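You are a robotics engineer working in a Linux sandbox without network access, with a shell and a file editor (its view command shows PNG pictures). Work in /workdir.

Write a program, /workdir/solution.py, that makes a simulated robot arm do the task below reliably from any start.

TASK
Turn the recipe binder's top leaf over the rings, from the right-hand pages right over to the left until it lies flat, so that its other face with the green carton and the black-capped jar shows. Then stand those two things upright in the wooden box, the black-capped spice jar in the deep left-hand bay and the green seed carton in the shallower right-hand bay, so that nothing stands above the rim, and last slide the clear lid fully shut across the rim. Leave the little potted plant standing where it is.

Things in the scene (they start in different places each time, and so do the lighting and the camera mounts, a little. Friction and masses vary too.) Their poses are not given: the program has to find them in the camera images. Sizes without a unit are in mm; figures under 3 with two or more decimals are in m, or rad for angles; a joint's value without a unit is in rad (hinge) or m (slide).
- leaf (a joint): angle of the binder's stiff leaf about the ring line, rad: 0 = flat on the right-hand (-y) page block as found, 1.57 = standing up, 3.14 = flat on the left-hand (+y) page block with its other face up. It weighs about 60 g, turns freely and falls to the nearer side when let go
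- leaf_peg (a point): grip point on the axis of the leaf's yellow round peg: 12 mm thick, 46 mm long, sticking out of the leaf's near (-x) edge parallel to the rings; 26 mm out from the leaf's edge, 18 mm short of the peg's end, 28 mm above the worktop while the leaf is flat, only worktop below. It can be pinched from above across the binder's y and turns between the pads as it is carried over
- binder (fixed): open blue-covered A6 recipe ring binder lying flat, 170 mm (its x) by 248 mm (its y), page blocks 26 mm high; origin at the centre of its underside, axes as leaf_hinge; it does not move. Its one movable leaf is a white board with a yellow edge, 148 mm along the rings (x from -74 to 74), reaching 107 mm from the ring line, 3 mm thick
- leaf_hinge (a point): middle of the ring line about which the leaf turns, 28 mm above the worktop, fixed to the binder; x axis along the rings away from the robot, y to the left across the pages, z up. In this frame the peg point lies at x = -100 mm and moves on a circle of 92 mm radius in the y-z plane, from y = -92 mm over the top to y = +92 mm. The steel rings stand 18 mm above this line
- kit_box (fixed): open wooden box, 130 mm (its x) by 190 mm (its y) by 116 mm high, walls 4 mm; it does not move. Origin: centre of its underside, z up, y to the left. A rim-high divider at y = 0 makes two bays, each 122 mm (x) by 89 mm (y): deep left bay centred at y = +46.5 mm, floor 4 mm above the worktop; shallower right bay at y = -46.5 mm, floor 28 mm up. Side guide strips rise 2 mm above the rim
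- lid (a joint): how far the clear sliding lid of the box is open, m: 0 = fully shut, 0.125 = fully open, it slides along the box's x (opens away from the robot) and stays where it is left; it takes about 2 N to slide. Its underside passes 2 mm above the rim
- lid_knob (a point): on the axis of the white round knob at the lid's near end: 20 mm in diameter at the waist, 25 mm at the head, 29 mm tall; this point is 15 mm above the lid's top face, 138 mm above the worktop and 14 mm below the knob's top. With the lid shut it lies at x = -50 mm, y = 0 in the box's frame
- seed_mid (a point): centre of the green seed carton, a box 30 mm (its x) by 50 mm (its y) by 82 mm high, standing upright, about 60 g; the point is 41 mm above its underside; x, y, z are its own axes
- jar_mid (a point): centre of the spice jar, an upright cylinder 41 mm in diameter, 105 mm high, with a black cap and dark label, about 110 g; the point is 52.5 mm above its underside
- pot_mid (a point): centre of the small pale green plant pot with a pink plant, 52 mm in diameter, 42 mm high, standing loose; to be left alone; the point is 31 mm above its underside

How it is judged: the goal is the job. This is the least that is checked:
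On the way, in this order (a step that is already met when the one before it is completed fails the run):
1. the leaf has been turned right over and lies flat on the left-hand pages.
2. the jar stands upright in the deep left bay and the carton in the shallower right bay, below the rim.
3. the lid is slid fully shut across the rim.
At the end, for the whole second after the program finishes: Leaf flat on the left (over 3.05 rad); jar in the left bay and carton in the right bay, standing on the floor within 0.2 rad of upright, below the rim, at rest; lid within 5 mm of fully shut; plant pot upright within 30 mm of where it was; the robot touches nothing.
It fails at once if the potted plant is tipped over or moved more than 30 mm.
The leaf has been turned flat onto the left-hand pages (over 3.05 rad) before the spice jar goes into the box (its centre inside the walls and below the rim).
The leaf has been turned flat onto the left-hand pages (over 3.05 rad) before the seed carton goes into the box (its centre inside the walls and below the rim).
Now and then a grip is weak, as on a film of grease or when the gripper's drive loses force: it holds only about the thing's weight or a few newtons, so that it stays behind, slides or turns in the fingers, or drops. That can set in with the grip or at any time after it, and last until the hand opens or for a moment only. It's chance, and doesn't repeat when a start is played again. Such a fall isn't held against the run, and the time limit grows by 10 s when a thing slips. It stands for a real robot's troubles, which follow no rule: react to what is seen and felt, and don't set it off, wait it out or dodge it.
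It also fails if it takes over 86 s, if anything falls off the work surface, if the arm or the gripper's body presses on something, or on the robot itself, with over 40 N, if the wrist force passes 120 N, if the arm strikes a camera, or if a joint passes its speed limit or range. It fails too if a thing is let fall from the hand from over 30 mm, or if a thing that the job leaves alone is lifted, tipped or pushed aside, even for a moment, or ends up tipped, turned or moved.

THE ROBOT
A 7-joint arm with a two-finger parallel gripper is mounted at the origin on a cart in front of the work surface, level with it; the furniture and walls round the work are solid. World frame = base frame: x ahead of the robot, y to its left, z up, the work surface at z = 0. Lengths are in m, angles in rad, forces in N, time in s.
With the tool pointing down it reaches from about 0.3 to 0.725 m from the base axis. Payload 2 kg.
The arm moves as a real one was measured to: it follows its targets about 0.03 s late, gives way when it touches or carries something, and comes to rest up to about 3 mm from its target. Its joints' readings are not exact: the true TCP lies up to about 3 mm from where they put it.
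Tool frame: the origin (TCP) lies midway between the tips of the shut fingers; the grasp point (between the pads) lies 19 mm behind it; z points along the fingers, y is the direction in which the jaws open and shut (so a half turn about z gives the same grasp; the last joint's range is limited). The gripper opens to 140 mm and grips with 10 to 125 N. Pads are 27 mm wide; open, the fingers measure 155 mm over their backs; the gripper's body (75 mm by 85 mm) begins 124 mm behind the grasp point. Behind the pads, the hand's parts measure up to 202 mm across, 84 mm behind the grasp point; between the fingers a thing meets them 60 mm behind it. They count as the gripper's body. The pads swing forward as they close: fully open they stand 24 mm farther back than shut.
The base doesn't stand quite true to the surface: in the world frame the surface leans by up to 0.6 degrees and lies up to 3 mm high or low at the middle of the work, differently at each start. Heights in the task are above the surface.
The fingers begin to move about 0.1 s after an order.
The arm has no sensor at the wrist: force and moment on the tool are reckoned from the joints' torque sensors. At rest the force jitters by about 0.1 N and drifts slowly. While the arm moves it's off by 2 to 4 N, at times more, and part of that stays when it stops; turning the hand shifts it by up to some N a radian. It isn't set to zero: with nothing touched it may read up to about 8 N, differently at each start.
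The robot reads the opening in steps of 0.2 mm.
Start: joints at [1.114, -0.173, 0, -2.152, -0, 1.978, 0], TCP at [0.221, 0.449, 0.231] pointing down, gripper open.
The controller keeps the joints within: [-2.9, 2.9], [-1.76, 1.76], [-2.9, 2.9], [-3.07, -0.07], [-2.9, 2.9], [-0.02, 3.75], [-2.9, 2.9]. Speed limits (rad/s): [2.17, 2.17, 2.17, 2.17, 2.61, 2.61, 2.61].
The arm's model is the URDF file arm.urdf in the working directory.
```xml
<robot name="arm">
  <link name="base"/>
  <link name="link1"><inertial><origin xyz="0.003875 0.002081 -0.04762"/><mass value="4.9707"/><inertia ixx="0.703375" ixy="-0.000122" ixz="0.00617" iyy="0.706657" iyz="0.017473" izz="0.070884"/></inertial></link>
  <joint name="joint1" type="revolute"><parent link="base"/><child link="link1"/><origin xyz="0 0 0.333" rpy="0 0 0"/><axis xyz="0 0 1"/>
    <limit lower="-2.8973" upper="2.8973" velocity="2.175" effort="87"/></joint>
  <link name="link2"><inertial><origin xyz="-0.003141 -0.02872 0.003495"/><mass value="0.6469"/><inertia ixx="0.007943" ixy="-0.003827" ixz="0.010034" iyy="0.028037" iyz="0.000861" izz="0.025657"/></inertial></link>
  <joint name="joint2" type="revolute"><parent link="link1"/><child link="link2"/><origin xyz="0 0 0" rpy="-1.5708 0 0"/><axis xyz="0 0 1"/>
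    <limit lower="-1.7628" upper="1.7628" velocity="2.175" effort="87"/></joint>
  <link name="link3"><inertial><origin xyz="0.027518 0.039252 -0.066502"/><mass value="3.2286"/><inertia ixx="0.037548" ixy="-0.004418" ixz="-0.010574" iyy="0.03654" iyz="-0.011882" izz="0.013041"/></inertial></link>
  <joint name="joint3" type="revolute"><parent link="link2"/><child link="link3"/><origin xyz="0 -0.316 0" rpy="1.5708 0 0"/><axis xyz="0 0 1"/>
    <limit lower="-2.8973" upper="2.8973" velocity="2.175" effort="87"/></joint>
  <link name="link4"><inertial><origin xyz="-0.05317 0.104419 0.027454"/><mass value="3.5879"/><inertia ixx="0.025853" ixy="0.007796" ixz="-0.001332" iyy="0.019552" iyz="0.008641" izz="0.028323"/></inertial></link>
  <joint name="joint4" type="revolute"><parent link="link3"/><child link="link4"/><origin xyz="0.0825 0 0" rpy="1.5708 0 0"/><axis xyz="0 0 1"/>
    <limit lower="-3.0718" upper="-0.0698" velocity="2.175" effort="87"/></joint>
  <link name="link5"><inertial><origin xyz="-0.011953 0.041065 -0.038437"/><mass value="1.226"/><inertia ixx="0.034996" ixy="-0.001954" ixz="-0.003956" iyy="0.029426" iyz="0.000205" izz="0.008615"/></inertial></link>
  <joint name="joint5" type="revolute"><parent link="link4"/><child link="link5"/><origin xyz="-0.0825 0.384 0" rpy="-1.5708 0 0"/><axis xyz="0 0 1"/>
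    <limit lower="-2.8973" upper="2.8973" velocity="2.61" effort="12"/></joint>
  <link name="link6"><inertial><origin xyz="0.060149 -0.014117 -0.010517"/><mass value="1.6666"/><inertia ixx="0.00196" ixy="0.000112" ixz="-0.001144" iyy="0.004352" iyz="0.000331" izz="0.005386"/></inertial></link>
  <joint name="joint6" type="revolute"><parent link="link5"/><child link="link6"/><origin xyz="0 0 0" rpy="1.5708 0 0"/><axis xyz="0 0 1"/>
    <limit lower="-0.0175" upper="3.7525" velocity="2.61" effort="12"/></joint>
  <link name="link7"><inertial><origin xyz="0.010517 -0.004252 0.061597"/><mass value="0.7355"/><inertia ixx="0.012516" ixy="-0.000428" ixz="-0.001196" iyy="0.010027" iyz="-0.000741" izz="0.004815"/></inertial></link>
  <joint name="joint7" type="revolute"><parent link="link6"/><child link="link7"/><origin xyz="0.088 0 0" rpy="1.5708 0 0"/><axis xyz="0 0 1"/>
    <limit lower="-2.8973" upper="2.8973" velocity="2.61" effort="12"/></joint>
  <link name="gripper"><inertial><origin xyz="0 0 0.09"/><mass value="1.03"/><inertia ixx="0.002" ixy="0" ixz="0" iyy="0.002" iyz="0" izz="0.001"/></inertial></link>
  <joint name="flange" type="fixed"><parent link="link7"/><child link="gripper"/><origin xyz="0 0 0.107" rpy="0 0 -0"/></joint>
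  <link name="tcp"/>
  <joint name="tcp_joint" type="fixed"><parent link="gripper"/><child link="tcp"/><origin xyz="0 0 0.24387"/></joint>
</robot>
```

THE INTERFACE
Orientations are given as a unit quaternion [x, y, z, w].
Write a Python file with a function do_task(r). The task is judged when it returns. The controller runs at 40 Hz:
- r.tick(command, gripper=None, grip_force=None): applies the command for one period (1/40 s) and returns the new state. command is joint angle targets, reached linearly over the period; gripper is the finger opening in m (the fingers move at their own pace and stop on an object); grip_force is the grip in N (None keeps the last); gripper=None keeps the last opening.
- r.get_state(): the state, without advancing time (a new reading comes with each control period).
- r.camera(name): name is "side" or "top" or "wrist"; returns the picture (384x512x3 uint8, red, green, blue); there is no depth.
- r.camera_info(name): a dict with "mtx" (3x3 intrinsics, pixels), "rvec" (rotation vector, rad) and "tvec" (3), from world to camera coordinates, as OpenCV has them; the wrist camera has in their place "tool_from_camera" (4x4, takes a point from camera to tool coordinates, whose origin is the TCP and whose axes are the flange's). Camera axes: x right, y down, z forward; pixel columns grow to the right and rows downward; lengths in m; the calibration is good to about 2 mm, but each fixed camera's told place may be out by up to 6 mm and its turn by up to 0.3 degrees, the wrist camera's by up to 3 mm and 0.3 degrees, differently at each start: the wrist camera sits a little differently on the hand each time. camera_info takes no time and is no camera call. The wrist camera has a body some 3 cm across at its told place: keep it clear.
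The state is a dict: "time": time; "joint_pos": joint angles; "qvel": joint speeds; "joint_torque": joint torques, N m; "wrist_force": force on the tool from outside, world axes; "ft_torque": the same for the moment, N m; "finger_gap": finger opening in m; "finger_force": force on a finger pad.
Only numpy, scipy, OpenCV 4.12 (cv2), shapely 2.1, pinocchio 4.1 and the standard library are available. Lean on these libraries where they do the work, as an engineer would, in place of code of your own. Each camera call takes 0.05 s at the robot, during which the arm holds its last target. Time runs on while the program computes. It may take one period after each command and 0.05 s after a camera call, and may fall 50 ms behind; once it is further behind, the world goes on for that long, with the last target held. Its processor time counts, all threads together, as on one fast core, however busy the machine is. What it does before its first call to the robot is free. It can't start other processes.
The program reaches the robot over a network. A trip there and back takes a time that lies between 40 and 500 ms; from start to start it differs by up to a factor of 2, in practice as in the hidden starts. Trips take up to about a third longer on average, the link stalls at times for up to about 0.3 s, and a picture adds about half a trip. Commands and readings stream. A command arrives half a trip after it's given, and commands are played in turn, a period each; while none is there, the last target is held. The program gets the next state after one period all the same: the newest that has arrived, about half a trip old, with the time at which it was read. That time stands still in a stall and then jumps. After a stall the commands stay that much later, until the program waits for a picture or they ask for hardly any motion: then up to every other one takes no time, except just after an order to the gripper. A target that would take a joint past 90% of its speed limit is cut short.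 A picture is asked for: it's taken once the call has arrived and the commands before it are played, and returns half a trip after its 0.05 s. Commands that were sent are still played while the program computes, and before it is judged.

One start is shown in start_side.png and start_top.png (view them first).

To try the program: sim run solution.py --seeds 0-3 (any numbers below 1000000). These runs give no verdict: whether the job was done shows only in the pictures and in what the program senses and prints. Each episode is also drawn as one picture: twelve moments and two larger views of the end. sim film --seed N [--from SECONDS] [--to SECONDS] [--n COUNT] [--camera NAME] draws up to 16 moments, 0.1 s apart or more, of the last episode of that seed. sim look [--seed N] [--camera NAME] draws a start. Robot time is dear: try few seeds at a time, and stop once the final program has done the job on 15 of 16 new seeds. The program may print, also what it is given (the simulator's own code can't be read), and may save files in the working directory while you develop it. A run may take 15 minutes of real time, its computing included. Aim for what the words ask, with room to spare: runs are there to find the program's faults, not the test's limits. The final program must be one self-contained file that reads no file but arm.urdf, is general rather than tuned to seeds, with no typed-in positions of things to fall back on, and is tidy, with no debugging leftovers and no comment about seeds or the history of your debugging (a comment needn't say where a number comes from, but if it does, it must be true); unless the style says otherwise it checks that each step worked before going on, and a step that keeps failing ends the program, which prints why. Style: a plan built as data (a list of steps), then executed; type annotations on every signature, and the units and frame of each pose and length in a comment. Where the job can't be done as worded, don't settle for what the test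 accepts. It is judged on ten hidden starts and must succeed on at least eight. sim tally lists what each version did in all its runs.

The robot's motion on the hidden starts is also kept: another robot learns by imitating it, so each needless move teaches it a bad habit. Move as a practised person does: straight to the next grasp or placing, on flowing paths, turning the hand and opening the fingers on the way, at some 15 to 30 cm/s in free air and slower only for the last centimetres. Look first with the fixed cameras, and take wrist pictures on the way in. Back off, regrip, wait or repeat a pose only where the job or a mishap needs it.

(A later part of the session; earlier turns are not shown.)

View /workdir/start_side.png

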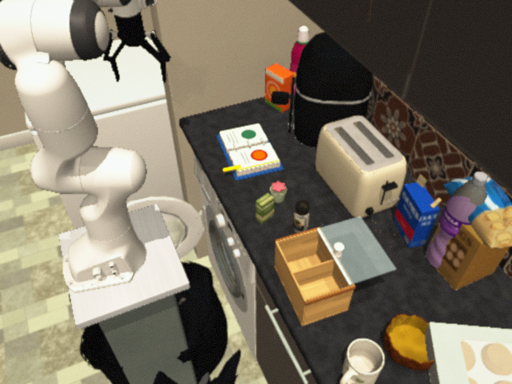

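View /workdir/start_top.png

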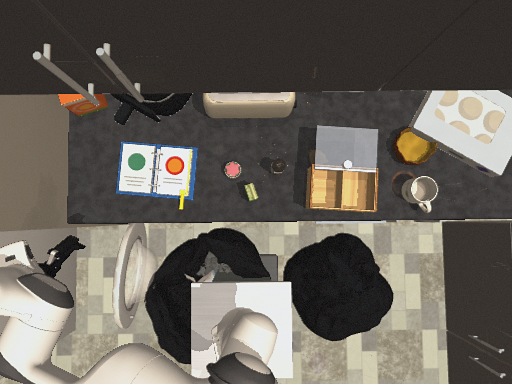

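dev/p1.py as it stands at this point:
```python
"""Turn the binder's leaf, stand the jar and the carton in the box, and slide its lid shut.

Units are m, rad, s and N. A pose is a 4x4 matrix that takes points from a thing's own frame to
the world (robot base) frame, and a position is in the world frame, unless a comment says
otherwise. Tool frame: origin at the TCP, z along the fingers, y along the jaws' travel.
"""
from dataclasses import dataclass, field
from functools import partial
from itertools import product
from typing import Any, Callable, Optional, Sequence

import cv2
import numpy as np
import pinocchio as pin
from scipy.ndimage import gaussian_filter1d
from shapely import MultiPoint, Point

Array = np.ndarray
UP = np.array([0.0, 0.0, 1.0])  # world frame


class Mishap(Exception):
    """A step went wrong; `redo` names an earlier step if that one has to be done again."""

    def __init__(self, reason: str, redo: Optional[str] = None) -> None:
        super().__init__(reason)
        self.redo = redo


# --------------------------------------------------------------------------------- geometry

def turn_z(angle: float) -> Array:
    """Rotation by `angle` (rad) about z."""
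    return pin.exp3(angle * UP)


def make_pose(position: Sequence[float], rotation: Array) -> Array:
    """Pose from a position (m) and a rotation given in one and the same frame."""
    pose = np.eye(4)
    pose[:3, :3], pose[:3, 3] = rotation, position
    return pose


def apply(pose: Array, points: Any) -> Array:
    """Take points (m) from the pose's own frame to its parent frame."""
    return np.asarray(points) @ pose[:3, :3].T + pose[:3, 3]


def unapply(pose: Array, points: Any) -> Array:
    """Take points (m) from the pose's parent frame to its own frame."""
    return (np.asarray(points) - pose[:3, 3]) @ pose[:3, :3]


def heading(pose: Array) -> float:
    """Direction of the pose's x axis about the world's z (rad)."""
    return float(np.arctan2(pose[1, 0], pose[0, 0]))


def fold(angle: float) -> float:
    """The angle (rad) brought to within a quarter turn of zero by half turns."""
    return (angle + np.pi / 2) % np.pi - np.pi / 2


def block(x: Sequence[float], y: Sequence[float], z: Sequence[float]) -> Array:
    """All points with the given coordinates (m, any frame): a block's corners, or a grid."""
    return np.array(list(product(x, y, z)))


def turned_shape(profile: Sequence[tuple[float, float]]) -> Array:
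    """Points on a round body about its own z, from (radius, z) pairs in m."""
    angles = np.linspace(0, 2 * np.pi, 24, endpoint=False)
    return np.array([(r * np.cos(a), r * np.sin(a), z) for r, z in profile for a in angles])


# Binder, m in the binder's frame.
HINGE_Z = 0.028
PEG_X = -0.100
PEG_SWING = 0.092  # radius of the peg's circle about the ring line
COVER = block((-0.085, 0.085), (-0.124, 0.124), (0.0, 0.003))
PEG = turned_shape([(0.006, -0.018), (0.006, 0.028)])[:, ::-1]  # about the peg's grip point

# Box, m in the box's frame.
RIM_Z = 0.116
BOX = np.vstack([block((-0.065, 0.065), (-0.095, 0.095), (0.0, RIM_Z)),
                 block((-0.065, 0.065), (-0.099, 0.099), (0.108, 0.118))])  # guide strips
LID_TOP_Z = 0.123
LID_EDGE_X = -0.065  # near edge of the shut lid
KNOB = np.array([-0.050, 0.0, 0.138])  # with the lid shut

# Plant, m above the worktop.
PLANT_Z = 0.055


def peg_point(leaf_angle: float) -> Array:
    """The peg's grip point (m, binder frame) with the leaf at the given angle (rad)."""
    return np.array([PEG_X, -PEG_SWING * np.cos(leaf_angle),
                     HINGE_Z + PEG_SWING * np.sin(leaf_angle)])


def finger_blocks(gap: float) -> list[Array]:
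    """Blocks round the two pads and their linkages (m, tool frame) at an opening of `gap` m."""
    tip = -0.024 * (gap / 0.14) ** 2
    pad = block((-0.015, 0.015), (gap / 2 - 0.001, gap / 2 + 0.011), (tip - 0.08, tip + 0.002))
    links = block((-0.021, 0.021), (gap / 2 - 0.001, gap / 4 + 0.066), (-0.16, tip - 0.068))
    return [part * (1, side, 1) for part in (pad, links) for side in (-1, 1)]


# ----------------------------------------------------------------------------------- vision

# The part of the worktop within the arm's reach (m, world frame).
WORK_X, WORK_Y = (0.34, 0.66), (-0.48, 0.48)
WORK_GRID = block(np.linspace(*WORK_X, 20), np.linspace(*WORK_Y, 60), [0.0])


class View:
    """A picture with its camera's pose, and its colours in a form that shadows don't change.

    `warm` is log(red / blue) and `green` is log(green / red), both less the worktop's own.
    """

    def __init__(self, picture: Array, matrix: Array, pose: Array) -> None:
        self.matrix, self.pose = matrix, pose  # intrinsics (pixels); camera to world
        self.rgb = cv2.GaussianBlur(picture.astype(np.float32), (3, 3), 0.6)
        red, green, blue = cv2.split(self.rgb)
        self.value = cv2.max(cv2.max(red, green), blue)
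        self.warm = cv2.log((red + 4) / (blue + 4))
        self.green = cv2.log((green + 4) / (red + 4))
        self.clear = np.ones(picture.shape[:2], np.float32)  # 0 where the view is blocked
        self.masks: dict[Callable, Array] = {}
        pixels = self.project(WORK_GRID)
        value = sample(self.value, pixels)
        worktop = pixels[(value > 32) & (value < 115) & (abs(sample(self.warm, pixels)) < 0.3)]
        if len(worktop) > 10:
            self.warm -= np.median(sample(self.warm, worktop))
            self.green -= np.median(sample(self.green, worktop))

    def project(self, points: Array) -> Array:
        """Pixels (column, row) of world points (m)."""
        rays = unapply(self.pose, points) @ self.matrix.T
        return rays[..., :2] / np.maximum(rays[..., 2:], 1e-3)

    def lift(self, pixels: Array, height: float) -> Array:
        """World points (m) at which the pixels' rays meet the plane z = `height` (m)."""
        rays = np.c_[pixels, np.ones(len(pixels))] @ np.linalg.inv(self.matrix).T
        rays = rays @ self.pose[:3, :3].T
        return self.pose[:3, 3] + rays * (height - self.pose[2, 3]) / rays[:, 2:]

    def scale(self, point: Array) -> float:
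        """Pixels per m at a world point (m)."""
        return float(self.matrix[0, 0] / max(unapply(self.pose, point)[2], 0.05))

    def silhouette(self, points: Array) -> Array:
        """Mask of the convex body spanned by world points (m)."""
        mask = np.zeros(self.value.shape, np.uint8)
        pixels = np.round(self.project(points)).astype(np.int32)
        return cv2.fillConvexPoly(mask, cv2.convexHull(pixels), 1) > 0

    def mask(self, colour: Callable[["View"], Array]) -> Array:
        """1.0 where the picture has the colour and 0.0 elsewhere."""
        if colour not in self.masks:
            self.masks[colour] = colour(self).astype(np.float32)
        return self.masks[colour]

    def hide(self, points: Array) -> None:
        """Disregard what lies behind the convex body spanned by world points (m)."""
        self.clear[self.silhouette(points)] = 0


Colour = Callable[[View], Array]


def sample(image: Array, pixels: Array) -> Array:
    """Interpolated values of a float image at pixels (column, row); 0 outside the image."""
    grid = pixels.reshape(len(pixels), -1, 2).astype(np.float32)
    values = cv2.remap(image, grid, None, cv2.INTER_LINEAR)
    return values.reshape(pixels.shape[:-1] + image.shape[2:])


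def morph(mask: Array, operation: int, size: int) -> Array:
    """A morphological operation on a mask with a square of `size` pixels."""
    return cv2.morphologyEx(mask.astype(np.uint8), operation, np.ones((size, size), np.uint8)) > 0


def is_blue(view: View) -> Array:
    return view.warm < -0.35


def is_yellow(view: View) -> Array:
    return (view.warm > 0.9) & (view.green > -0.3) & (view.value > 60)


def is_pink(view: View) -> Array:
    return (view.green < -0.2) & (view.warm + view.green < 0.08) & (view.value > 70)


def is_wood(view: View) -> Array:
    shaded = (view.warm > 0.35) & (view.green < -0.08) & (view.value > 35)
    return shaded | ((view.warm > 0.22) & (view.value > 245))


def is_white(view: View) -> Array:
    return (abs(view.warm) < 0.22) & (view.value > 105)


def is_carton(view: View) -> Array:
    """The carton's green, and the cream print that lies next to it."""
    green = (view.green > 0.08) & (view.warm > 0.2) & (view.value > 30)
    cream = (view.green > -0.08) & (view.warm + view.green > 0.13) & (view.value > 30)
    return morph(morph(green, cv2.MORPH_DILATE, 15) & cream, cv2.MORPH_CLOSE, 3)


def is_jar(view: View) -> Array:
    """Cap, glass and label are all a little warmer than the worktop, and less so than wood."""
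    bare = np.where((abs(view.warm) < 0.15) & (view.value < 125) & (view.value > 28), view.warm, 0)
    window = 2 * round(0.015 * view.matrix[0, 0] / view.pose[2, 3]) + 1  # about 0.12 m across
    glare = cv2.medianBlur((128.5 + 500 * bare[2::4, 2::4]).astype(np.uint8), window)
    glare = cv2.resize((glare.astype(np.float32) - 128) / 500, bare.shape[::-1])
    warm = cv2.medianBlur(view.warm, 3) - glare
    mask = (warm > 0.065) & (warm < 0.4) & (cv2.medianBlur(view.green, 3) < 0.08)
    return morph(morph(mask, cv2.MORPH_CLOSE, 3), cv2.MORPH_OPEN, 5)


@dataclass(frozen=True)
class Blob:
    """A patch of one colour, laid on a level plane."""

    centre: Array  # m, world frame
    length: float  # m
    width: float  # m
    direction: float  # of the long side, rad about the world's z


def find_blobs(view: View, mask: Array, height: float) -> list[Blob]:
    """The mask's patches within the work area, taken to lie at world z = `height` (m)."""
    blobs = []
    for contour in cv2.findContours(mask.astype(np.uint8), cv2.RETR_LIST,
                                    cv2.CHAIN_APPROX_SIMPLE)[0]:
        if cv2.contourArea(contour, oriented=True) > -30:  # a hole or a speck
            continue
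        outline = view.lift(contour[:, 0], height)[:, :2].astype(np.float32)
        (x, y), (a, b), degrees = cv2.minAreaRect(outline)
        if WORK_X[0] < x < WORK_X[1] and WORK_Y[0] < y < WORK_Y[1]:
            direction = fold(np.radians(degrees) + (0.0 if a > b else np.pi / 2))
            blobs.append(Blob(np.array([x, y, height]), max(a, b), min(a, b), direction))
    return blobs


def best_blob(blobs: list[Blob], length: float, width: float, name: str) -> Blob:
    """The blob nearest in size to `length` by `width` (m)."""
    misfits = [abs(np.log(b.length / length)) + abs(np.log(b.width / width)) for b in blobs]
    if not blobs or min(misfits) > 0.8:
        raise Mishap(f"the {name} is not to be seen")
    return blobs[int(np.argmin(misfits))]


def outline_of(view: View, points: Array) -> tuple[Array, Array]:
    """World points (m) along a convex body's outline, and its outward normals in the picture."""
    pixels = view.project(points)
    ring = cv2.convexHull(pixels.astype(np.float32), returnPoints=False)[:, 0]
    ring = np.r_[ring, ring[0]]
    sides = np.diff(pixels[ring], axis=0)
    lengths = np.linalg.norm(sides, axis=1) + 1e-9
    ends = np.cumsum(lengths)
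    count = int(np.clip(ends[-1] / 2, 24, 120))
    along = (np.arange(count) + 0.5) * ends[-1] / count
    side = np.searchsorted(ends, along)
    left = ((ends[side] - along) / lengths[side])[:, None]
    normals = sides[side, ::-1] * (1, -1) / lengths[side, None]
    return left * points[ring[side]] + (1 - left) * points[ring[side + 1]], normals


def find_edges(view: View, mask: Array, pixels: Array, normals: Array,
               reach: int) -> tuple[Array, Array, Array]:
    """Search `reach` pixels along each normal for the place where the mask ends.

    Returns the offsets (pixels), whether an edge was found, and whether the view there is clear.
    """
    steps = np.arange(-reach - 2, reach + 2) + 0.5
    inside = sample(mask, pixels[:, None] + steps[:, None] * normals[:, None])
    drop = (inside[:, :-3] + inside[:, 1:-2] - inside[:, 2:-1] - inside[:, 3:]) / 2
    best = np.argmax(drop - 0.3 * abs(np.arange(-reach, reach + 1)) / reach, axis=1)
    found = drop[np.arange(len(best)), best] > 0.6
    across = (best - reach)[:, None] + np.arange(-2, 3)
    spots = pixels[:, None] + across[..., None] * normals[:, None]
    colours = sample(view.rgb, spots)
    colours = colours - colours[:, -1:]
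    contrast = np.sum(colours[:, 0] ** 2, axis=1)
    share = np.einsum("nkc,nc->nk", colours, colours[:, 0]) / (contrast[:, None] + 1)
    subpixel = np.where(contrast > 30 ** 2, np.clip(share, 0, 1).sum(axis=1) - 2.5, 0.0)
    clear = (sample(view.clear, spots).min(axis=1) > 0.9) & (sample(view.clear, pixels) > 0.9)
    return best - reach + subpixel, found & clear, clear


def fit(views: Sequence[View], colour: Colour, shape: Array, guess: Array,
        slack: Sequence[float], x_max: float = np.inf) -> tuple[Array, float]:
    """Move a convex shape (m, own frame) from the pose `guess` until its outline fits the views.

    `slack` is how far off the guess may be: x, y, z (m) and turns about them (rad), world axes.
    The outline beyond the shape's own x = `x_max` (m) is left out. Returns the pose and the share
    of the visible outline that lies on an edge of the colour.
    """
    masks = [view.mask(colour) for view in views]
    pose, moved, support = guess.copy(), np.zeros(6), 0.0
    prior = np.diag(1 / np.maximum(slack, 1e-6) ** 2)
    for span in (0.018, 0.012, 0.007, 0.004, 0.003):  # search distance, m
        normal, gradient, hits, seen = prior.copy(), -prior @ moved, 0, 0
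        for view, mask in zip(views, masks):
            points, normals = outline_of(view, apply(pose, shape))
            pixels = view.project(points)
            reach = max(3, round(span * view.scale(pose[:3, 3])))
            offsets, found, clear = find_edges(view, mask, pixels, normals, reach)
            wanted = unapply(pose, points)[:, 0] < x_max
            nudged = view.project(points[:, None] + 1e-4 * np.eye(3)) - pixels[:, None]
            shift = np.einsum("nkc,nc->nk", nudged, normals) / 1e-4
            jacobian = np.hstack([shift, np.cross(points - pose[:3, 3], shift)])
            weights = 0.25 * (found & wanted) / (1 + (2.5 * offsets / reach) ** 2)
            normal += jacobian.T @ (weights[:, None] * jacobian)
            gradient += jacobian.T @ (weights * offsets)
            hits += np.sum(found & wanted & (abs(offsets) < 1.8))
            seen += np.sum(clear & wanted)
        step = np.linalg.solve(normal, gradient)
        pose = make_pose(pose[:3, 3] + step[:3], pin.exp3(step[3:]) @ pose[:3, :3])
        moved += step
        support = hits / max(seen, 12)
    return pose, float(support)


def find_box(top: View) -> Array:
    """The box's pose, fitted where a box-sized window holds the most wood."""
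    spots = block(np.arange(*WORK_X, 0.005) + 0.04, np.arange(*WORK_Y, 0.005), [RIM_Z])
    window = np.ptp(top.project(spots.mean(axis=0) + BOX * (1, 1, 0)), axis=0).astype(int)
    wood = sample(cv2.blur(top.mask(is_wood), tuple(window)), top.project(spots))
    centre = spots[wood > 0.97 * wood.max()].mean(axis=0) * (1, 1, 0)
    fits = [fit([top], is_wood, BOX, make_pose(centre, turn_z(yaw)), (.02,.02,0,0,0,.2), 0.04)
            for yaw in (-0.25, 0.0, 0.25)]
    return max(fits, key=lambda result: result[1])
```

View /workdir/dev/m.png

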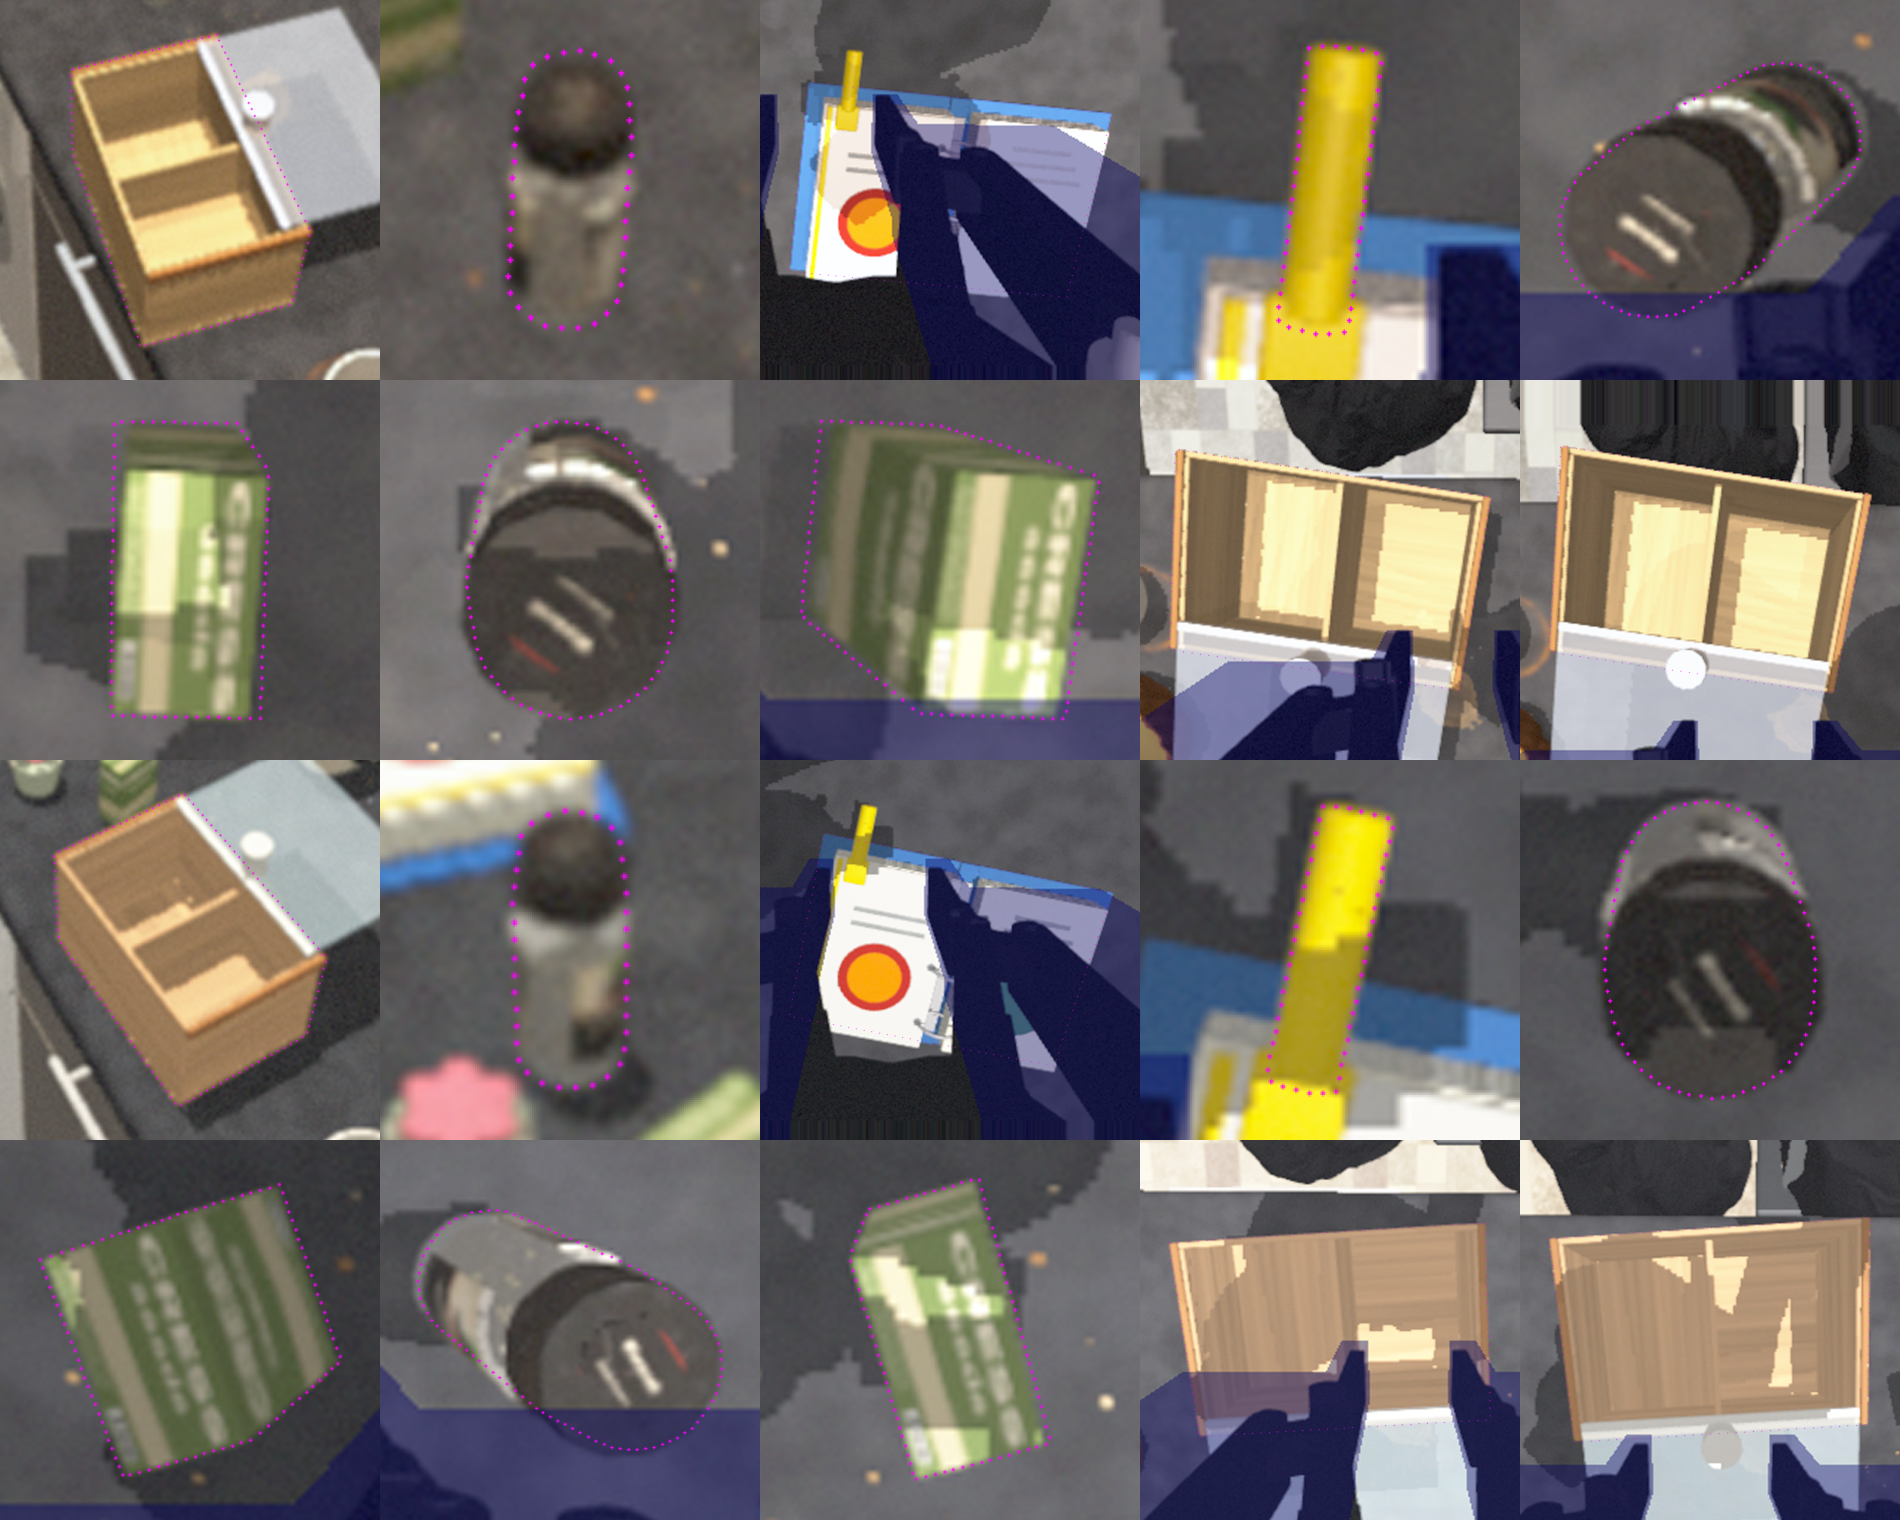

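```bash
cd /workdir; python3 - <<'E'
s=open('dev/p1.py').read()
s=s[:s.index('\n\ndef find_box')]
# single-view fit
a=s.index('def fit(views')
s=s[:a]+'''def fit(view: View, colour: Colour, shape: Array, guess: Array, slack: Sequence[float],
        x_max: float = np.inf) -> tuple[Array, float]:
    """Move a convex shape (m, own frame) from the pose `guess` until its outline fits the view.

    `slack` is how far off the guess may be: x, y, z (m) and turns about them (rad), world axes.
    The outline beyond the shape's own x = `x_max` (m) is left out. Returns the pose and its
    support: the share of the visible outline that lies on an edge of the colour.
    """
    pose, moved, support = guess, np.zeros(6), 0.0
    prior = np.diag(1 / np.maximum(slack, 1e-6) ** 2)
    for span in (0.020, 0.014, 0.008, 0.004, 0.003):  # search distance, m
        points, normals = outline_of(view, apply(pose, shape))
        pixels = view.project(points)
        reach = max(3, round(span * view.scale(pose[:3, 3])))
        offsets, found, clear = find_edges(view, view.mask(colour), pixels, normals, reach)
        wanted = clear & (unapply(pose, points)[:, 0] < x_max)
        nudged = view.project(points[:, None] + 1e-4 * np.eye(3)) - pixels[:, None]
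        shift = np.einsum("nkc,nc->nk", nudged, normals) / 1e-4
        jacobian = np.hstack([shift, np.cross(points - pose[:3, 3], shift)])
        weighted = jacobian.T * 0.25 * (found & wanted) / (1 + (2.5 * offsets / reach) ** 2)
        step = np.linalg.solve(weighted @ jacobian + prior, weighted @ offsets - prior @ moved)
        pose = make_pose(pose[:3, 3] + step[:3], pin.exp3(step[3:]) @ pose[:3, :3])
        moved += step
        support = np.sum(found & wanted & (abs(offsets) < 1.8)) / max(wanted.sum(), 12)
    return pose, float(support)
'''
s=s.replace("found & clear, clear","found, clear")
s=s.replace('''(cv2.medianBlur(view.green, 3) < 0.08)
''','''(cv2.medianBlur(view.green, 3) < 0.08)
    mask &= ~is_wood(view)
''')
s=s.replace('''def heading(''','''def raised(pose: Array, height: float) -> Array:
    """The pose moved up by `height` (m, world z)."""
    return make_pose(pose[:3, 3] + height * UP, pose[:3, :3])


def at_height(pose: Array, z: float) -> Array:
    """The pose moved straight up or down to world z = `z` (m)."""
    return raised(pose, z - pose[2, 3])


def hand_down(position: Array, yaw: float) -> Array:
    """Tool pose at a world position (m): fingers down, tool x at `yaw` (rad about world z)."""
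    return make_pose(position, turn_z(yaw) @ np.diag([1.0, -1.0, -1.0]))


def heading(''')
open('dev/p1.py','w').write(s)
E
cat > dev/p2.py <<'E'


# ------------------------------------------------------------------------------------ robot

PERIOD = 0.025  # s
FAST, MEDIUM, SLOW = 0.28, 0.15, 0.04  # TCP speeds, m/s
ACCELERATION = 0.9  # m/s^2
TURN_LEVER = 0.18  # m of path that one rad of turning the hand counts for
JOINT_SPEED = 1.5  # rad/s
JOINT_MARGIN = 0.04  # rad kept from the ends of the joints' ranges

State = dict[str, Any]
Watch = Callable[[State], bool]


@dataclass(frozen=True)
class Waypoint:
    pose: Array  # tool pose, world frame
    speed: float = FAST  # m/s on the way here
    rounding: float = 0.05  # m before and after this point over which its corner is cut
    gap: Optional[float] = None  # finger opening (m) ordered on setting out for this point


def plan_path(start: Array, waypoints: Sequence[Waypoint], pace: float) -> list[tuple[Array, int]]:
    """Tool poses, one a period, on a smooth path from rest at the tool pose `start` to rest.

    Each comes with the index of the waypoint it is bound for. `pace` scales the speeds.
    """
    corners = np.array([np.r_[pose[:3, 3], TURN_LEVER * pin.log3(pose[:3, :3] @ start[:3, :3].T)]
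                        for pose in [start] + [w.pose for w in waypoints]])
    legs = np.diff(corners, axis=0)
    lengths = np.linalg.norm(legs, axis=1) + 1e-9
    points, bound_for = [corners[0]], [0]
    for i, waypoint in enumerate(waypoints):
        corner, last = corners[i + 1], i == len(waypoints) - 1
        free = np.linalg.norm(corner - points[-1])
        cut = 0.0 if last else min(waypoint.rounding, 0.9 * free, 0.5 * lengths[i + 1])
        entry = corner - cut * legs[i] / lengths[i]
        count = int((free - cut) / 0.002) + 2
        points += list(np.linspace(points[-1], entry, count + 1)[1:])
        bound_for += [i] * count
        if not last:
            leave = corner + cut * legs[i + 1] / lengths[i + 1]
            t = np.linspace(0, 1, 21)[1:, None]
            points += list((1 - t) ** 2 * entry + 2 * t * (1 - t) * corner + t ** 2 * leave)
            bound_for += [i] * 10 + [i + 1] * 10
    steps = np.diff(points, axis=0)
    strides = np.linalg.norm(steps, axis=1) + 1e-9
    bends = np.linalg.norm(np.diff(steps / strides[:, None], axis=0), axis=1)
    speeds = pace * np.array([waypoints[i].speed for i in bound_for])
    speeds[1:-1] = np.minimum(speeds[1:-1], np.sqrt(1.5 * ACCELERATION * strides[1:] / (bends + 1e-9)))
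    speeds[[0, -1]] = 0.0
    gain = 2 * ACCELERATION * np.r_[0, np.cumsum(strides)]  # squared speed to be had so far
    squared = np.minimum.accumulate(speeds ** 2 - gain) + gain
    squared = np.minimum.accumulate((squared + gain)[::-1])[::-1] - gain
    speeds = np.sqrt(np.maximum(squared, 1e-6))
    times = np.r_[0, np.cumsum(2 * strides / (speeds[1:] + speeds[:-1]))]
    ticks = np.arange(-2 * PERIOD, times[-1] + 4 * PERIOD, PERIOD)
    path = np.column_stack([np.interp(ticks, times, axis) for axis in np.transpose(points)])
    path = gaussian_filter1d(path, 1.5, axis=0, mode="nearest", radius=3)
    return [(make_pose(p[:3], pin.exp3(p[3:] / TURN_LEVER) @ start[:3, :3]), int(i))
            for p, i in zip(path, np.interp(ticks, times, bound_for))]


class Robot:
    """The arm, its gripper and the cameras."""

    def __init__(self, link: Any) -> None:
        self.model = pin.buildModelFromUrdf("arm.urdf")
        self.data = self.model.createData()
        self.tcp = self.model.getFrameId("tcp")
        self.link = link
        self.state: State = link.get_state()
        self.joints = np.array(self.state["joint_pos"], float)  # last targets, rad
        self.tool_from_camera = np.array(link.camera_info("wrist")["tool_from_camera"], float)

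    def forward(self, joints: Array) -> Array:
        """Tool pose for joint angles (rad)."""
        pin.framesForwardKinematics(self.model, self.data, np.asarray(joints, float))
        return self.data.oMf[self.tcp].homogeneous.copy()

    def inverse(self, pose: Array, joints: Array) -> Array:
        """Joint angles (rad) near `joints` for a tool pose, with the elbow drawn upright."""
        lower = self.model.lowerPositionLimit + JOINT_MARGIN
        upper = self.model.upperPositionLimit - JOINT_MARGIN
        joints = joints * (1, 1, 0.97, 1, 1, 1, 1)
        for _ in range(12):
            now = self.forward(joints)
            error = np.r_[pose[:3, 3] - now[:3, 3], pin.log3(pose[:3, :3] @ now[:3, :3].T)]
            if np.linalg.norm(error) < 2e-5:
                return joints
            jacobian = pin.computeFrameJacobian(self.model, self.data, joints, self.tcp,
                                                pin.LOCAL_WORLD_ALIGNED)
            step = jacobian.T @ np.linalg.solve(jacobian @ jacobian.T + 1e-5 * np.eye(6), error)
            joints = np.clip(joints + step, lower, upper)
        raise Mishap("the way leads out of the arm's reach")

    def target(self) -> Array:
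        """The tool pose last commanded."""
        return self.forward(self.joints)

    def tool(self) -> Array:
        """The tool pose last measured."""
        return self.forward(self.state["joint_pos"])

    def tick(self, joints: Array, gap: Optional[float] = None,
             force: Optional[float] = None) -> State:
        """Command joint angles (rad), and an opening (m) and grip (N) if given, for one period."""
        self.joints = joints
        self.state = self.link.tick(joints, gap, force)
        return self.state

    def solve(self, waypoints: Sequence[Waypoint], pace: float = 1.0) -> tuple[Array, list[int]]:
        """Joint targets (rad) from the present ones on, and the waypoint each is bound for."""
        track, bound_for = [self.joints], [0]
        for pose, index in plan_path(self.target(), waypoints, pace):
            track.append(self.inverse(pose, track[-1]))
            bound_for.append(index)
        haste = abs(np.diff(track, axis=0)).max() / (JOINT_SPEED * PERIOD)
        if haste <= 1:
            return np.array(track), bound_for
        if pace < 0.2:
            raise Mishap("the way leads through a pose in which the arm can't steer")
        return self.solve(waypoints, 0.9 * pace / haste)

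    def move(self, waypoints: Sequence[Waypoint], watch: Optional[Watch] = None) -> bool:
        """Flow through the waypoints. If `watch` fires, brake along the path and return False."""
        track, bound_for = self.solve(waypoints)
        for i in range(1, len(track)):
            setting_out = i == 1 or bound_for[i] != bound_for[i - 1]
            state = self.tick(track[i], waypoints[bound_for[i]].gap if setting_out else None)
            if watch is not None and watch(state):
                count = int(abs(track[i] - track[i - 1]).max() / 0.004)  # periods to brake in
                for place in i + np.cumsum(np.linspace(1, 0, count + 2)[1:-1]):
                    self.tick(np.array([np.interp(place, range(len(track)), q) for q in track.T]))
                return False
        return True

    def grip(self, force: float) -> float:
        """Shut the fingers with `force` (N); returns the opening (m) at which they stop."""
        readings = [self.tick(self.joints, 0.0, force)]
        while self.state["time"] < readings[0]["time"] + 1.5:
            state = self.tick(self.joints)
            earlier = [s["finger_gap"] for s in readings if s["time"] < state["time"] - 0.06]
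            readings.append(state)
            moved = state["finger_gap"] < readings[0]["finger_gap"] - 0.003
            if moved and earlier and abs(earlier[-1] - state["finger_gap"]) < 0.0005:
                break
        return self.state["finger_gap"]

    def release(self, gap: float) -> None:
        """Open the fingers to `gap` (m)."""
        deadline = self.tick(self.joints, gap)["time"] + 1.2
        while self.state["finger_gap"] < gap - 0.003 and self.state["time"] < deadline:
            self.tick(self.joints)

    def look(self, name: str) -> View:
        """A view from the named camera, with the fingers marked as blocking it."""
        picture, info = self.link.camera(name), self.link.camera_info(name)
        self.state = self.link.get_state()
        if name == "wrist":
            pose = self.tool() @ self.tool_from_camera
        else:
            rotation = pin.exp3(np.ravel(info["rvec"]).astype(float))
            pose = np.linalg.inv(make_pose(np.ravel(info["tvec"]), rotation))
        view = View(picture, np.asarray(info["mtx"], float), pose)
        for part in finger_blocks(self.state["finger_gap"]):
            view.hide(apply(self.tool(), part))
        return view

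    def centre_wrist_camera(self) -> None:
        """Correct the wrist camera's place along the jaws by how it sees the open fingertips."""
        view = self.look("wrist")
        across = np.linspace(-0.08, 0.08, 641)  # m, tool y
        lines = block((-0.008, -0.004, 0.0, 0.004), across, [-0.027])  # m, tool frame
        dark = sample(view.value, view.project(apply(self.tool(), lines))).reshape(4, -1) < 36
        middles = []
        for line in dark:
            left, right = across[line & (across < -0.06)], across[line & (across > 0.06)]
            if len(left) and len(right) and abs(right[0] - left[-1] - 0.14) < 0.006:
                middles.append((left[-1] + right[0]) / 2)
        if middles:
            self.tool_from_camera[1, 3] -= np.clip(np.median(middles), -0.005, 0.005)
E
cat > dev/p3.py <<'E'


# ------------------------------------------------------------------------------------ scene

LEVEL = (0.02, 0.02, 0.0, 0.0, 0.0, 0.2)  # slack of a fit on the worktop: m and rad, world axes
LEVEL_AND_HEIGHT = (0.02, 0.02, 0.004, 0.0, 0.0, 0.05)
BOX_IN_SIGHT = 0.035  # m, box x beyond which the open lid covers the box's outline


@dataclass(frozen=True, eq=False)
class Thing:
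    """Something to be stowed. Its own frame lies at its centre, z up when it stands."""

    name: str
    colour: Colour
    shape: Array  # m, own frame
    size: tuple[float, float, float]  # m along its own x, y, z; it is gripped across x
    is_round: bool
    bay: Array  # middle of its bay's floor, m, box frame


JAR = Thing("jar", is_jar, turned_shape([(0.0205, -0.0525), (0.0205, 0.025), (0.0187, 0.0525)]),
            (0.041, 0.041, 0.105), True, np.array([0.0, 0.0465, 0.004]))
CARTON = Thing("carton", is_carton, block((-0.015, 0.015), (-0.025, 0.025), (-0.041, 0.041)),
               (0.030, 0.050, 0.082), False, np.array([0.0, -0.0465, 0.028]))


@dataclass
class Scene:
    """What has been found out so far. Poses and positions are in m, world frame."""

    binder: Array = field(init=False)
    box: Array = field(init=False)
    plant: Array = field(init=False)
    things: dict[Thing, Array] = field(default_factory=dict)
    lid_open: float = field(init=False)  # m along the box's x


def find_box(views: Sequence[View]) -> Array:
    spots = block(np.arange(*WORK_X, 0.01), np.arange(*WORK_Y, 0.01), [0.0])
    inside = block((-0.055, -0.01, 0.035), (-0.085, -0.03, 0.03, 0.085), (0.01, 0.11))
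    wood = sum(sample(v.mask(is_wood), v.project(spots[:, None] + inside)).mean(axis=1) for v in views)
    centre = spots[wood >= 0.95 * wood.max()].mean(axis=0)
    fits = [fit(view, is_wood, BOX, make_pose(centre, turn_z(yaw)), LEVEL, BOX_IN_SIGHT)
            for view in views for yaw in (-0.15, 0.15)]
    good = [pose for pose, support in fits if support > 0.7]
    if not good:
        raise Mishap("the box is not to be seen")
    mean = np.mean(good, axis=0)
    return make_pose(mean[:3, 3], turn_z(heading(mean)))


def measure_lid(view: View, box: Array) -> float:
    """How far the lid stands open (m), from where the wood ends at its white near edge."""
    along = np.arange(-0.085, 0.08, 0.0005)  # m, box x
    lines = block(along, np.linspace(-0.085, 0.085, 35), [LID_TOP_Z - 0.002])
    pixels = view.project(apply(box, lines)).reshape(len(along), -1, 2)
    white, wood = (sample(view.mask(colour) * view.clear, pixels) for colour in (is_white, is_wood))
    lap = int(np.ceil(2 / view.scale(box[:3, 3] + RIM_Z * UP) / 0.0005))  # two pixels
    votes = np.sum(wood[:-2 * lap] * white[2 * lap:], axis=1)
    if votes.max() < 3:
        raise Mishap("the lid's edge is not to be seen")
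    peak = votes * (abs(np.arange(len(votes)) - np.argmax(votes)) <= 2 * lap)
    return float(np.average(along[lap:-lap], weights=peak ** 2) - LID_EDGE_X)


def find_thing(thing: Thing, top: View, side: View, scene: Scene) -> Array:
    mask = top.mask(thing.colour) > 0
    mask &= ~top.silhouette(apply(scene.binder, COVER)) & ~top.silhouette(apply(scene.box, BOX))
    if thing is JAR:
        mask &= ~morph(top.mask(is_carton) + top.mask(is_pink), cv2.MORPH_DILATE, 7)
    best, best_score = None, 0.9
    for blob in find_blobs(top, mask, 0.7 * thing.size[2]):
        guess = at_height(make_pose(blob.centre, turn_z(blob.direction + np.pi / 2)), thing.size[2] / 2)
        pose, support = fit(top, thing.colour, thing.shape, guess, LEVEL)
        score = support + fit(side, thing.colour, thing.shape, pose, LEVEL)[1]
        if score > best_score:
            best, best_score = pose, score
    if best is None:
        raise Mishap(f"the {thing.name} is not to be seen")
    return best


# ------------------------------------------------------------------------------------ steps

def survey(robot: Robot, scene: Scene) -> None:
    top, side = robot.look("top"), robot.look("side")
    robot.centre_wrist_camera()
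    cover = best_blob(find_blobs(top, morph(is_blue(top), cv2.MORPH_CLOSE, 9), 0.0), 0.248, 0.170, "binder")
    guess = make_pose(cover.centre, turn_z(fold(cover.direction + np.pi / 2)))
    scene.binder = fit(top, is_blue, COVER, guess, LEVEL)[0]
    scene.box = find_box([top, side])
    scene.lid_open = measure_lid(top, scene.box)
    scene.plant = best_blob(find_blobs(top, is_pink(top), PLANT_Z), 0.04, 0.04, "plant").centre
    for thing in (JAR, CARTON):
        scene.things[thing] = find_thing(thing, top, side, scene)


def fly_to(robot: Robot, goal: Array, gap: float, clear_z: float) -> None:
    start = robot.target()
    way = [Waypoint(goal, gap=gap)]
    if start[2, 3] < clear_z - 0.005:
        way.insert(0, Waypoint(at_height(start, clear_z), rounding=0.045))
    robot.move(way)


def turn_leaf(robot: Robot, scene: Scene) -> None:
    def hand(leaf_angle: float) -> Array:
        return hand_down(apply(scene.binder, peg_point(leaf_angle) - (0.002, 0, 0.017)), heading(scene.binder))
    fly_to(robot, hand_down(apply(scene.binder, peg_point(0) + (0.005, 0.02, 0.075)), heading(scene.binder)), 0.1, 0.1)
    view = robot.look("wrist")
    scene.binder = fit(view, is_blue, COVER, scene.binder, LEVEL_AND_HEIGHT, -0.04)[0]
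    guess = scene.binder @ make_pose(peg_point(0), np.eye(3))
    peg, support = fit(view, is_yellow, PEG, guess, (0.01, 0.01, 0, 0, 0, 0), 0.015)
    robot.move([Waypoint(raised(hand(0), 0.035), MEDIUM, gap=0.04), Waypoint(hand(0), 0.1)])
    gap = robot.grip(15)
    arc = [Waypoint(hand(a), 0.18 if a < 2.9 else 0.08) for a in np.linspace(0, np.pi - 0.02, 25)[1:]]
    held = robot.move(arc, lambda s: s["finger_gap"] < 0.006)
    robot.release(0.035)
    view = robot.look("wrist")
    guess = scene.binder @ make_pose(peg_point(np.pi), np.eye(3))
    peg, support = fit(view, is_yellow, PEG, guess, (0.01, 0.01, 0, 0, 0, 0), 0.015)
    print('leaf',gap,held,peg[:3,3]-guess[:3,3],support)
    if support < 0.5: raise Mishap('leaf')


def stow(thing: Thing, robot: Robot, scene: Scene) -> None:
    width, _, height = thing.size
    hang = height - 0.045
    def hand() -> Array:
        pose = scene.things[thing]
        yaw = heading(scene.box) if thing.is_round else fold(heading(pose) + np.pi / 2)
        return hand_down(pose[:3, 3] + (hang - height / 2) * UP, yaw)
    fly_to(robot, at_height(hand(), height + 0.04 if thing is JAR else 0.14), width + 0.035, 0.12 if thing is JAR else 0.165)
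    view = robot.look("wrist")
    scene.things[thing], support = fit(view, thing.colour, thing.shape, scene.things[thing], LEVEL)
    robot.move([Waypoint(raised(hand(), 0.05), MEDIUM), Waypoint(hand(), MEDIUM, gap=width + 0.025)])
    gap = robot.grip(30)
    def place() -> Array:
        return hand_down(apply(scene.box, thing.bay + (-0.003, 0, hang)), heading(scene.box))
    z = RIM_Z + 0.03 + hang
    held = robot.move([Waypoint(at_height(hand(), z), rounding=0.06), Waypoint(at_height(place(), z))], lambda s: s["finger_gap"] < 0.02)
    if not held: raise Mishap('lost')
    view = robot.look("wrist")
    view.hide(apply(robot.tool() @ np.linalg.inv(hand()) @ scene.things[thing], thing.shape * 1.1))
    scene.box, support = fit(view, is_wood, BOX, scene.box, LEVEL_AND_HEIGHT, BOX_IN_SIGHT)
    f0 = robot.state["wrist_force"][2]
    free = robot.move([Waypoint(at_height(place(), z - 0.025), MEDIUM), Waypoint(raised(place(), 0.01), 0.2), Waypoint(raised(place(), -0.004), SLOW)], lambda s: s["wrist_force"][2] > f0 + 8)
    robot.release(width + 0.016)
    robot.look("wrist")
    print(thing.name, gap, free)


def shut_lid(robot: Robot, scene: Scene) -> None:
    def hand(opening: float) -> Array:
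        return hand_down(apply(scene.box, KNOB + (opening, 0, -0.006)), heading(scene.box))
    fly_to(robot, raised(hand(scene.lid_open), 0.045), 0.06, 0.175)
    view = robot.look("wrist")
    fit(view, is_wood, BOX, scene.box, LEVEL_AND_HEIGHT, BOX_IN_SIGHT)
    print('lid',scene.lid_open)
    scene.lid_open = measure_lid(view, scene.box)
    print('lid',scene.lid_open)
    robot.move([Waypoint(hand(scene.lid_open), MEDIUM, gap=0.05)])
    gap = robot.grip(15)
    f0 = robot.state["wrist_force"]
    free = robot.move([Waypoint(hand(0.01), MEDIUM), Waypoint(hand(-0.004), SLOW)], lambda s: s["wrist_force"][0] > f0[0] + 14 or s["finger_gap"] < 0.015)
    robot.release(0.05)
    robot.move([Waypoint(raised(robot.target(), 0.06))])
    print('lid',gap,free,measure_lid(robot.look("wrist"), scene.box))
    print(measure_lid(robot.look("side"), scene.box))


def do_task(r: Any) -> None:
    robot, scene = Robot(r), Scene()
    for step in [survey, turn_leaf, partial(stow, JAR), partial(stow, CARTON), shut_lid]:
        step(robot, scene)
E
cat > dev/log.py <<'E'


import pickle as _pk
_do, _fit = do_task, fit
class _R:
    def __init__(s,r): s.r=r; s.ticks=[]; s.pics=[]; s.fits=[]
    def get_state(s): return s.r.get_state()
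    def camera_info(s,n): return s.r.camera_info(n)
    def tick(s,q,g=None,f=None):
        st=s.r.tick(q,g,f); s.ticks.append((np.array(q),g,f,st)); return st
    def camera(s,n):
        im=s.r.camera(n); s.pics.append((n,im,s.r.get_state())); return im
def do_task(r):
    global fit
    np.set_printoptions(precision=4,suppress=True,linewidth=200)
    R=_R(r); look=Robot.look
    def lk(self,n):
        v=look(self,n); v.idx=len(R.pics)-1; return v
    Robot.look=lk
    def fit(view,colour,shape,guess,*a):
        p,s=_fit(view,colour,shape,guess,*a); R.fits.append((view.idx,view.pose,colour.__name__,shape,guess,p,s)); return p,s
    info={c:r.camera_info(c) for c in ('side','top','wrist')}
    tag=int(abs(info['top']['tvec'][2])*1e6)%100000; print('tag',tag)
    try: _do(R)
    except Exception:
        import traceback; print(traceback.format_exc())
    finally:
        Robot.look=look
        _pk.dump((info,R.pics,R.ticks,R.fits),open(f'dev/data/run_{tag}.pk','wb'))
E
cat > dev/build.sh <<'E'
cd /workdir; cat dev/p1.py dev/p2.py dev/p3.py > solution.py; cat solution.py dev/log.py > dev/logged.py
E
sh dev/build.sh
cat > dev/t2.py <<'E'
import sys,glob,pickle,time; sys.path.insert(0,'.')
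from solution import *
np.set_printoptions(precision=4,suppress=True,linewidth=200)
class Fake:
    def __init__(s,info,o): s.info=info; s.o=o; s.q=np.array([1.114,-.1744,0,-2.1541,0,1.9777,0]); s.log=[]
    def get_state(s): return dict(joint_pos=s.q,finger_gap=.14,time=0)
    def camera_info(s,n): return s.info[n]
    def camera(s,n): return ([x[1] for x in s.o if x[0]==n]+[np.zeros((384,512,3),'uint8')])[0]
    def tick(s,q,g,f): s.q=q; s.log.append(q); return s.get_state()
if __name__=='__main__':
  for f in sorted(glob.glob('dev/data/*.pk')):
    info,o=pickle.load(open(f,'rb'))[:2]; r=Robot(Fake(info,o)); sc=Scene(); t=time.process_time()
    try: survey(r,sc)
    except Mishap as e: print(f,e); continue
    print(f[9:],round(time.process_time()-t,2),sc.box[:2,3],round(heading(sc.box),2),round(sc.lid_open,4),sc.plant[:2],[p[:3,3] for p in sc.things.values()],round(r.tool_from_camera[1,3],4),round(info['wrist']['tool_from_camera'][1,3],4))
  t=time.time(); r.move([Waypoint(hand_down([.42,.2,.1],0)),Waypoint(hand_down([.42,.2,.02],0),MEDIUM),Waypoint(hand_down([.42,.2,.01],0),SLOW)]); print(time.time()-t)
  P=np.array([r.forward(q)[:3,3] for q in r.link.log]); print(np.round(np.linalg.norm(np.diff(P,axis=0),axis=1)*40,2),P[-1],r.joints)
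E
python3 dev/t2.py
```

```text
snap_1604.pk 0.11 [ 0.4192 -0.3287] -0.03 0.115 [ 0.5073 -0.1031] [array([0.5   , 0.0278, 0.0525]), array([ 0.4174, -0.024 ,  0.041 ])] 0.0032 0.0032
snap_16866.pk 0.09 [ 0.4358 -0.3058] -0.14 0.111 [0.5128 0.0264] [array([ 0.4358, -0.034 ,  0.0525]), array([ 0.5135, -0.1093,  0.041 ])] 0.0032 0.0032
snap_25379.pk 0.1 [ 0.4268 -0.3449] 0.1 0.1153 [ 0.4348 -0.0268] [array([ 0.5109, -0.0973,  0.0525]), array([0.5122, 0.0211, 0.041 ])] 0.0032 0.0032
snap_2717.pk 0.09 [ 0.4406 -0.3383] -0.05 0.1094 [0.5078 0.0276] [array([ 0.4275, -0.0448,  0.0525]), array([ 0.4988, -0.1019,  0.041 ])] 0.0032 0.0032
snap_73862.pk 0.09 [ 0.4132 -0.2937] -0.11 0.1167 [ 0.4215 -0.0417] [array([0.4985, 0.0347, 0.0525]), array([ 0.4927, -0.1176,  0.041 ])] 0.0032 0.0032
snap_90912.pk 0.09 [ 0.4187 -0.2978] 0.1 0.1241 [ 0.5048 -0.1073] [array([0.5143, 0.0312, 0.0525]), array([ 0.4295, -0.0432,  0.041 ])] 0.0032 0.0032
snap_9876.pk 0.08 [ 0.4359 -0.2923] 0.12 0.1134 [0.5167 0.0255] [array([ 0.5213, -0.0937,  0.0525]), array([ 0.4348, -0.0354,  0.041 ])] 0.0032 0.0032
survey_10926.pk 0.1 [ 0.4105 -0.3324] -0.14 0.107 [ 0.4327 -0.0335] [array([ 0.515 , -0.0983,  0.0525]), array([0.5048, 0.0317, 0.041 ])] 0.0033 0.0032
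survey_94576.pk 0.09 [ 0.4373 -0.2956] 0.06 0.1196 [ 0.4375 -0.0296] [array([0.5112, 0.0234, 0.0525]), array([ 0.5004, -0.1022,  0.041 ])] 0.0032 0.0032
0.012537002563476562
[0.   0.01 0.02 0.03 0.05 0.07 0.09 0.11 0.13 0.15 0.17 0.19 0.2  0.22 0.23 0.24 0.24 0.24 0.24 0.24 0.24 0.24 0.24 0.24 0.24 0.24 0.24 0.24 0.24 0.24 0.24 0.24 0.24 0.24 0.24 0.24 0.24 0.24 0.24
 0.24 0.24 0.24 0.24 0.24 0.24 0.24 0.24 0.24 0.24 0.24 0.24 0.24 0.24 0.24 0.24 0.24 0.24 0.24 0.24 0.24 0.23 0.22 0.21 0.19 0.18 0.16 0.15 0.15 0.15 0.15 0.15 0.15 0.15 0.15 0.15 0.15 0.15 0.15
 0.15 0.15 0.15 0.14 0.14 0.12 0.1  0.08 0.06 0.05 0.04 0.04 0.04 0.04 0.04 0.04 0.04 0.03 0.02 0.01 0.01 0.   0.  ] [0.42 0.2  0.01] [ 0.5652  0.068  -0.1191 -2.5152  0.0152  2.5827  0.4335]
```

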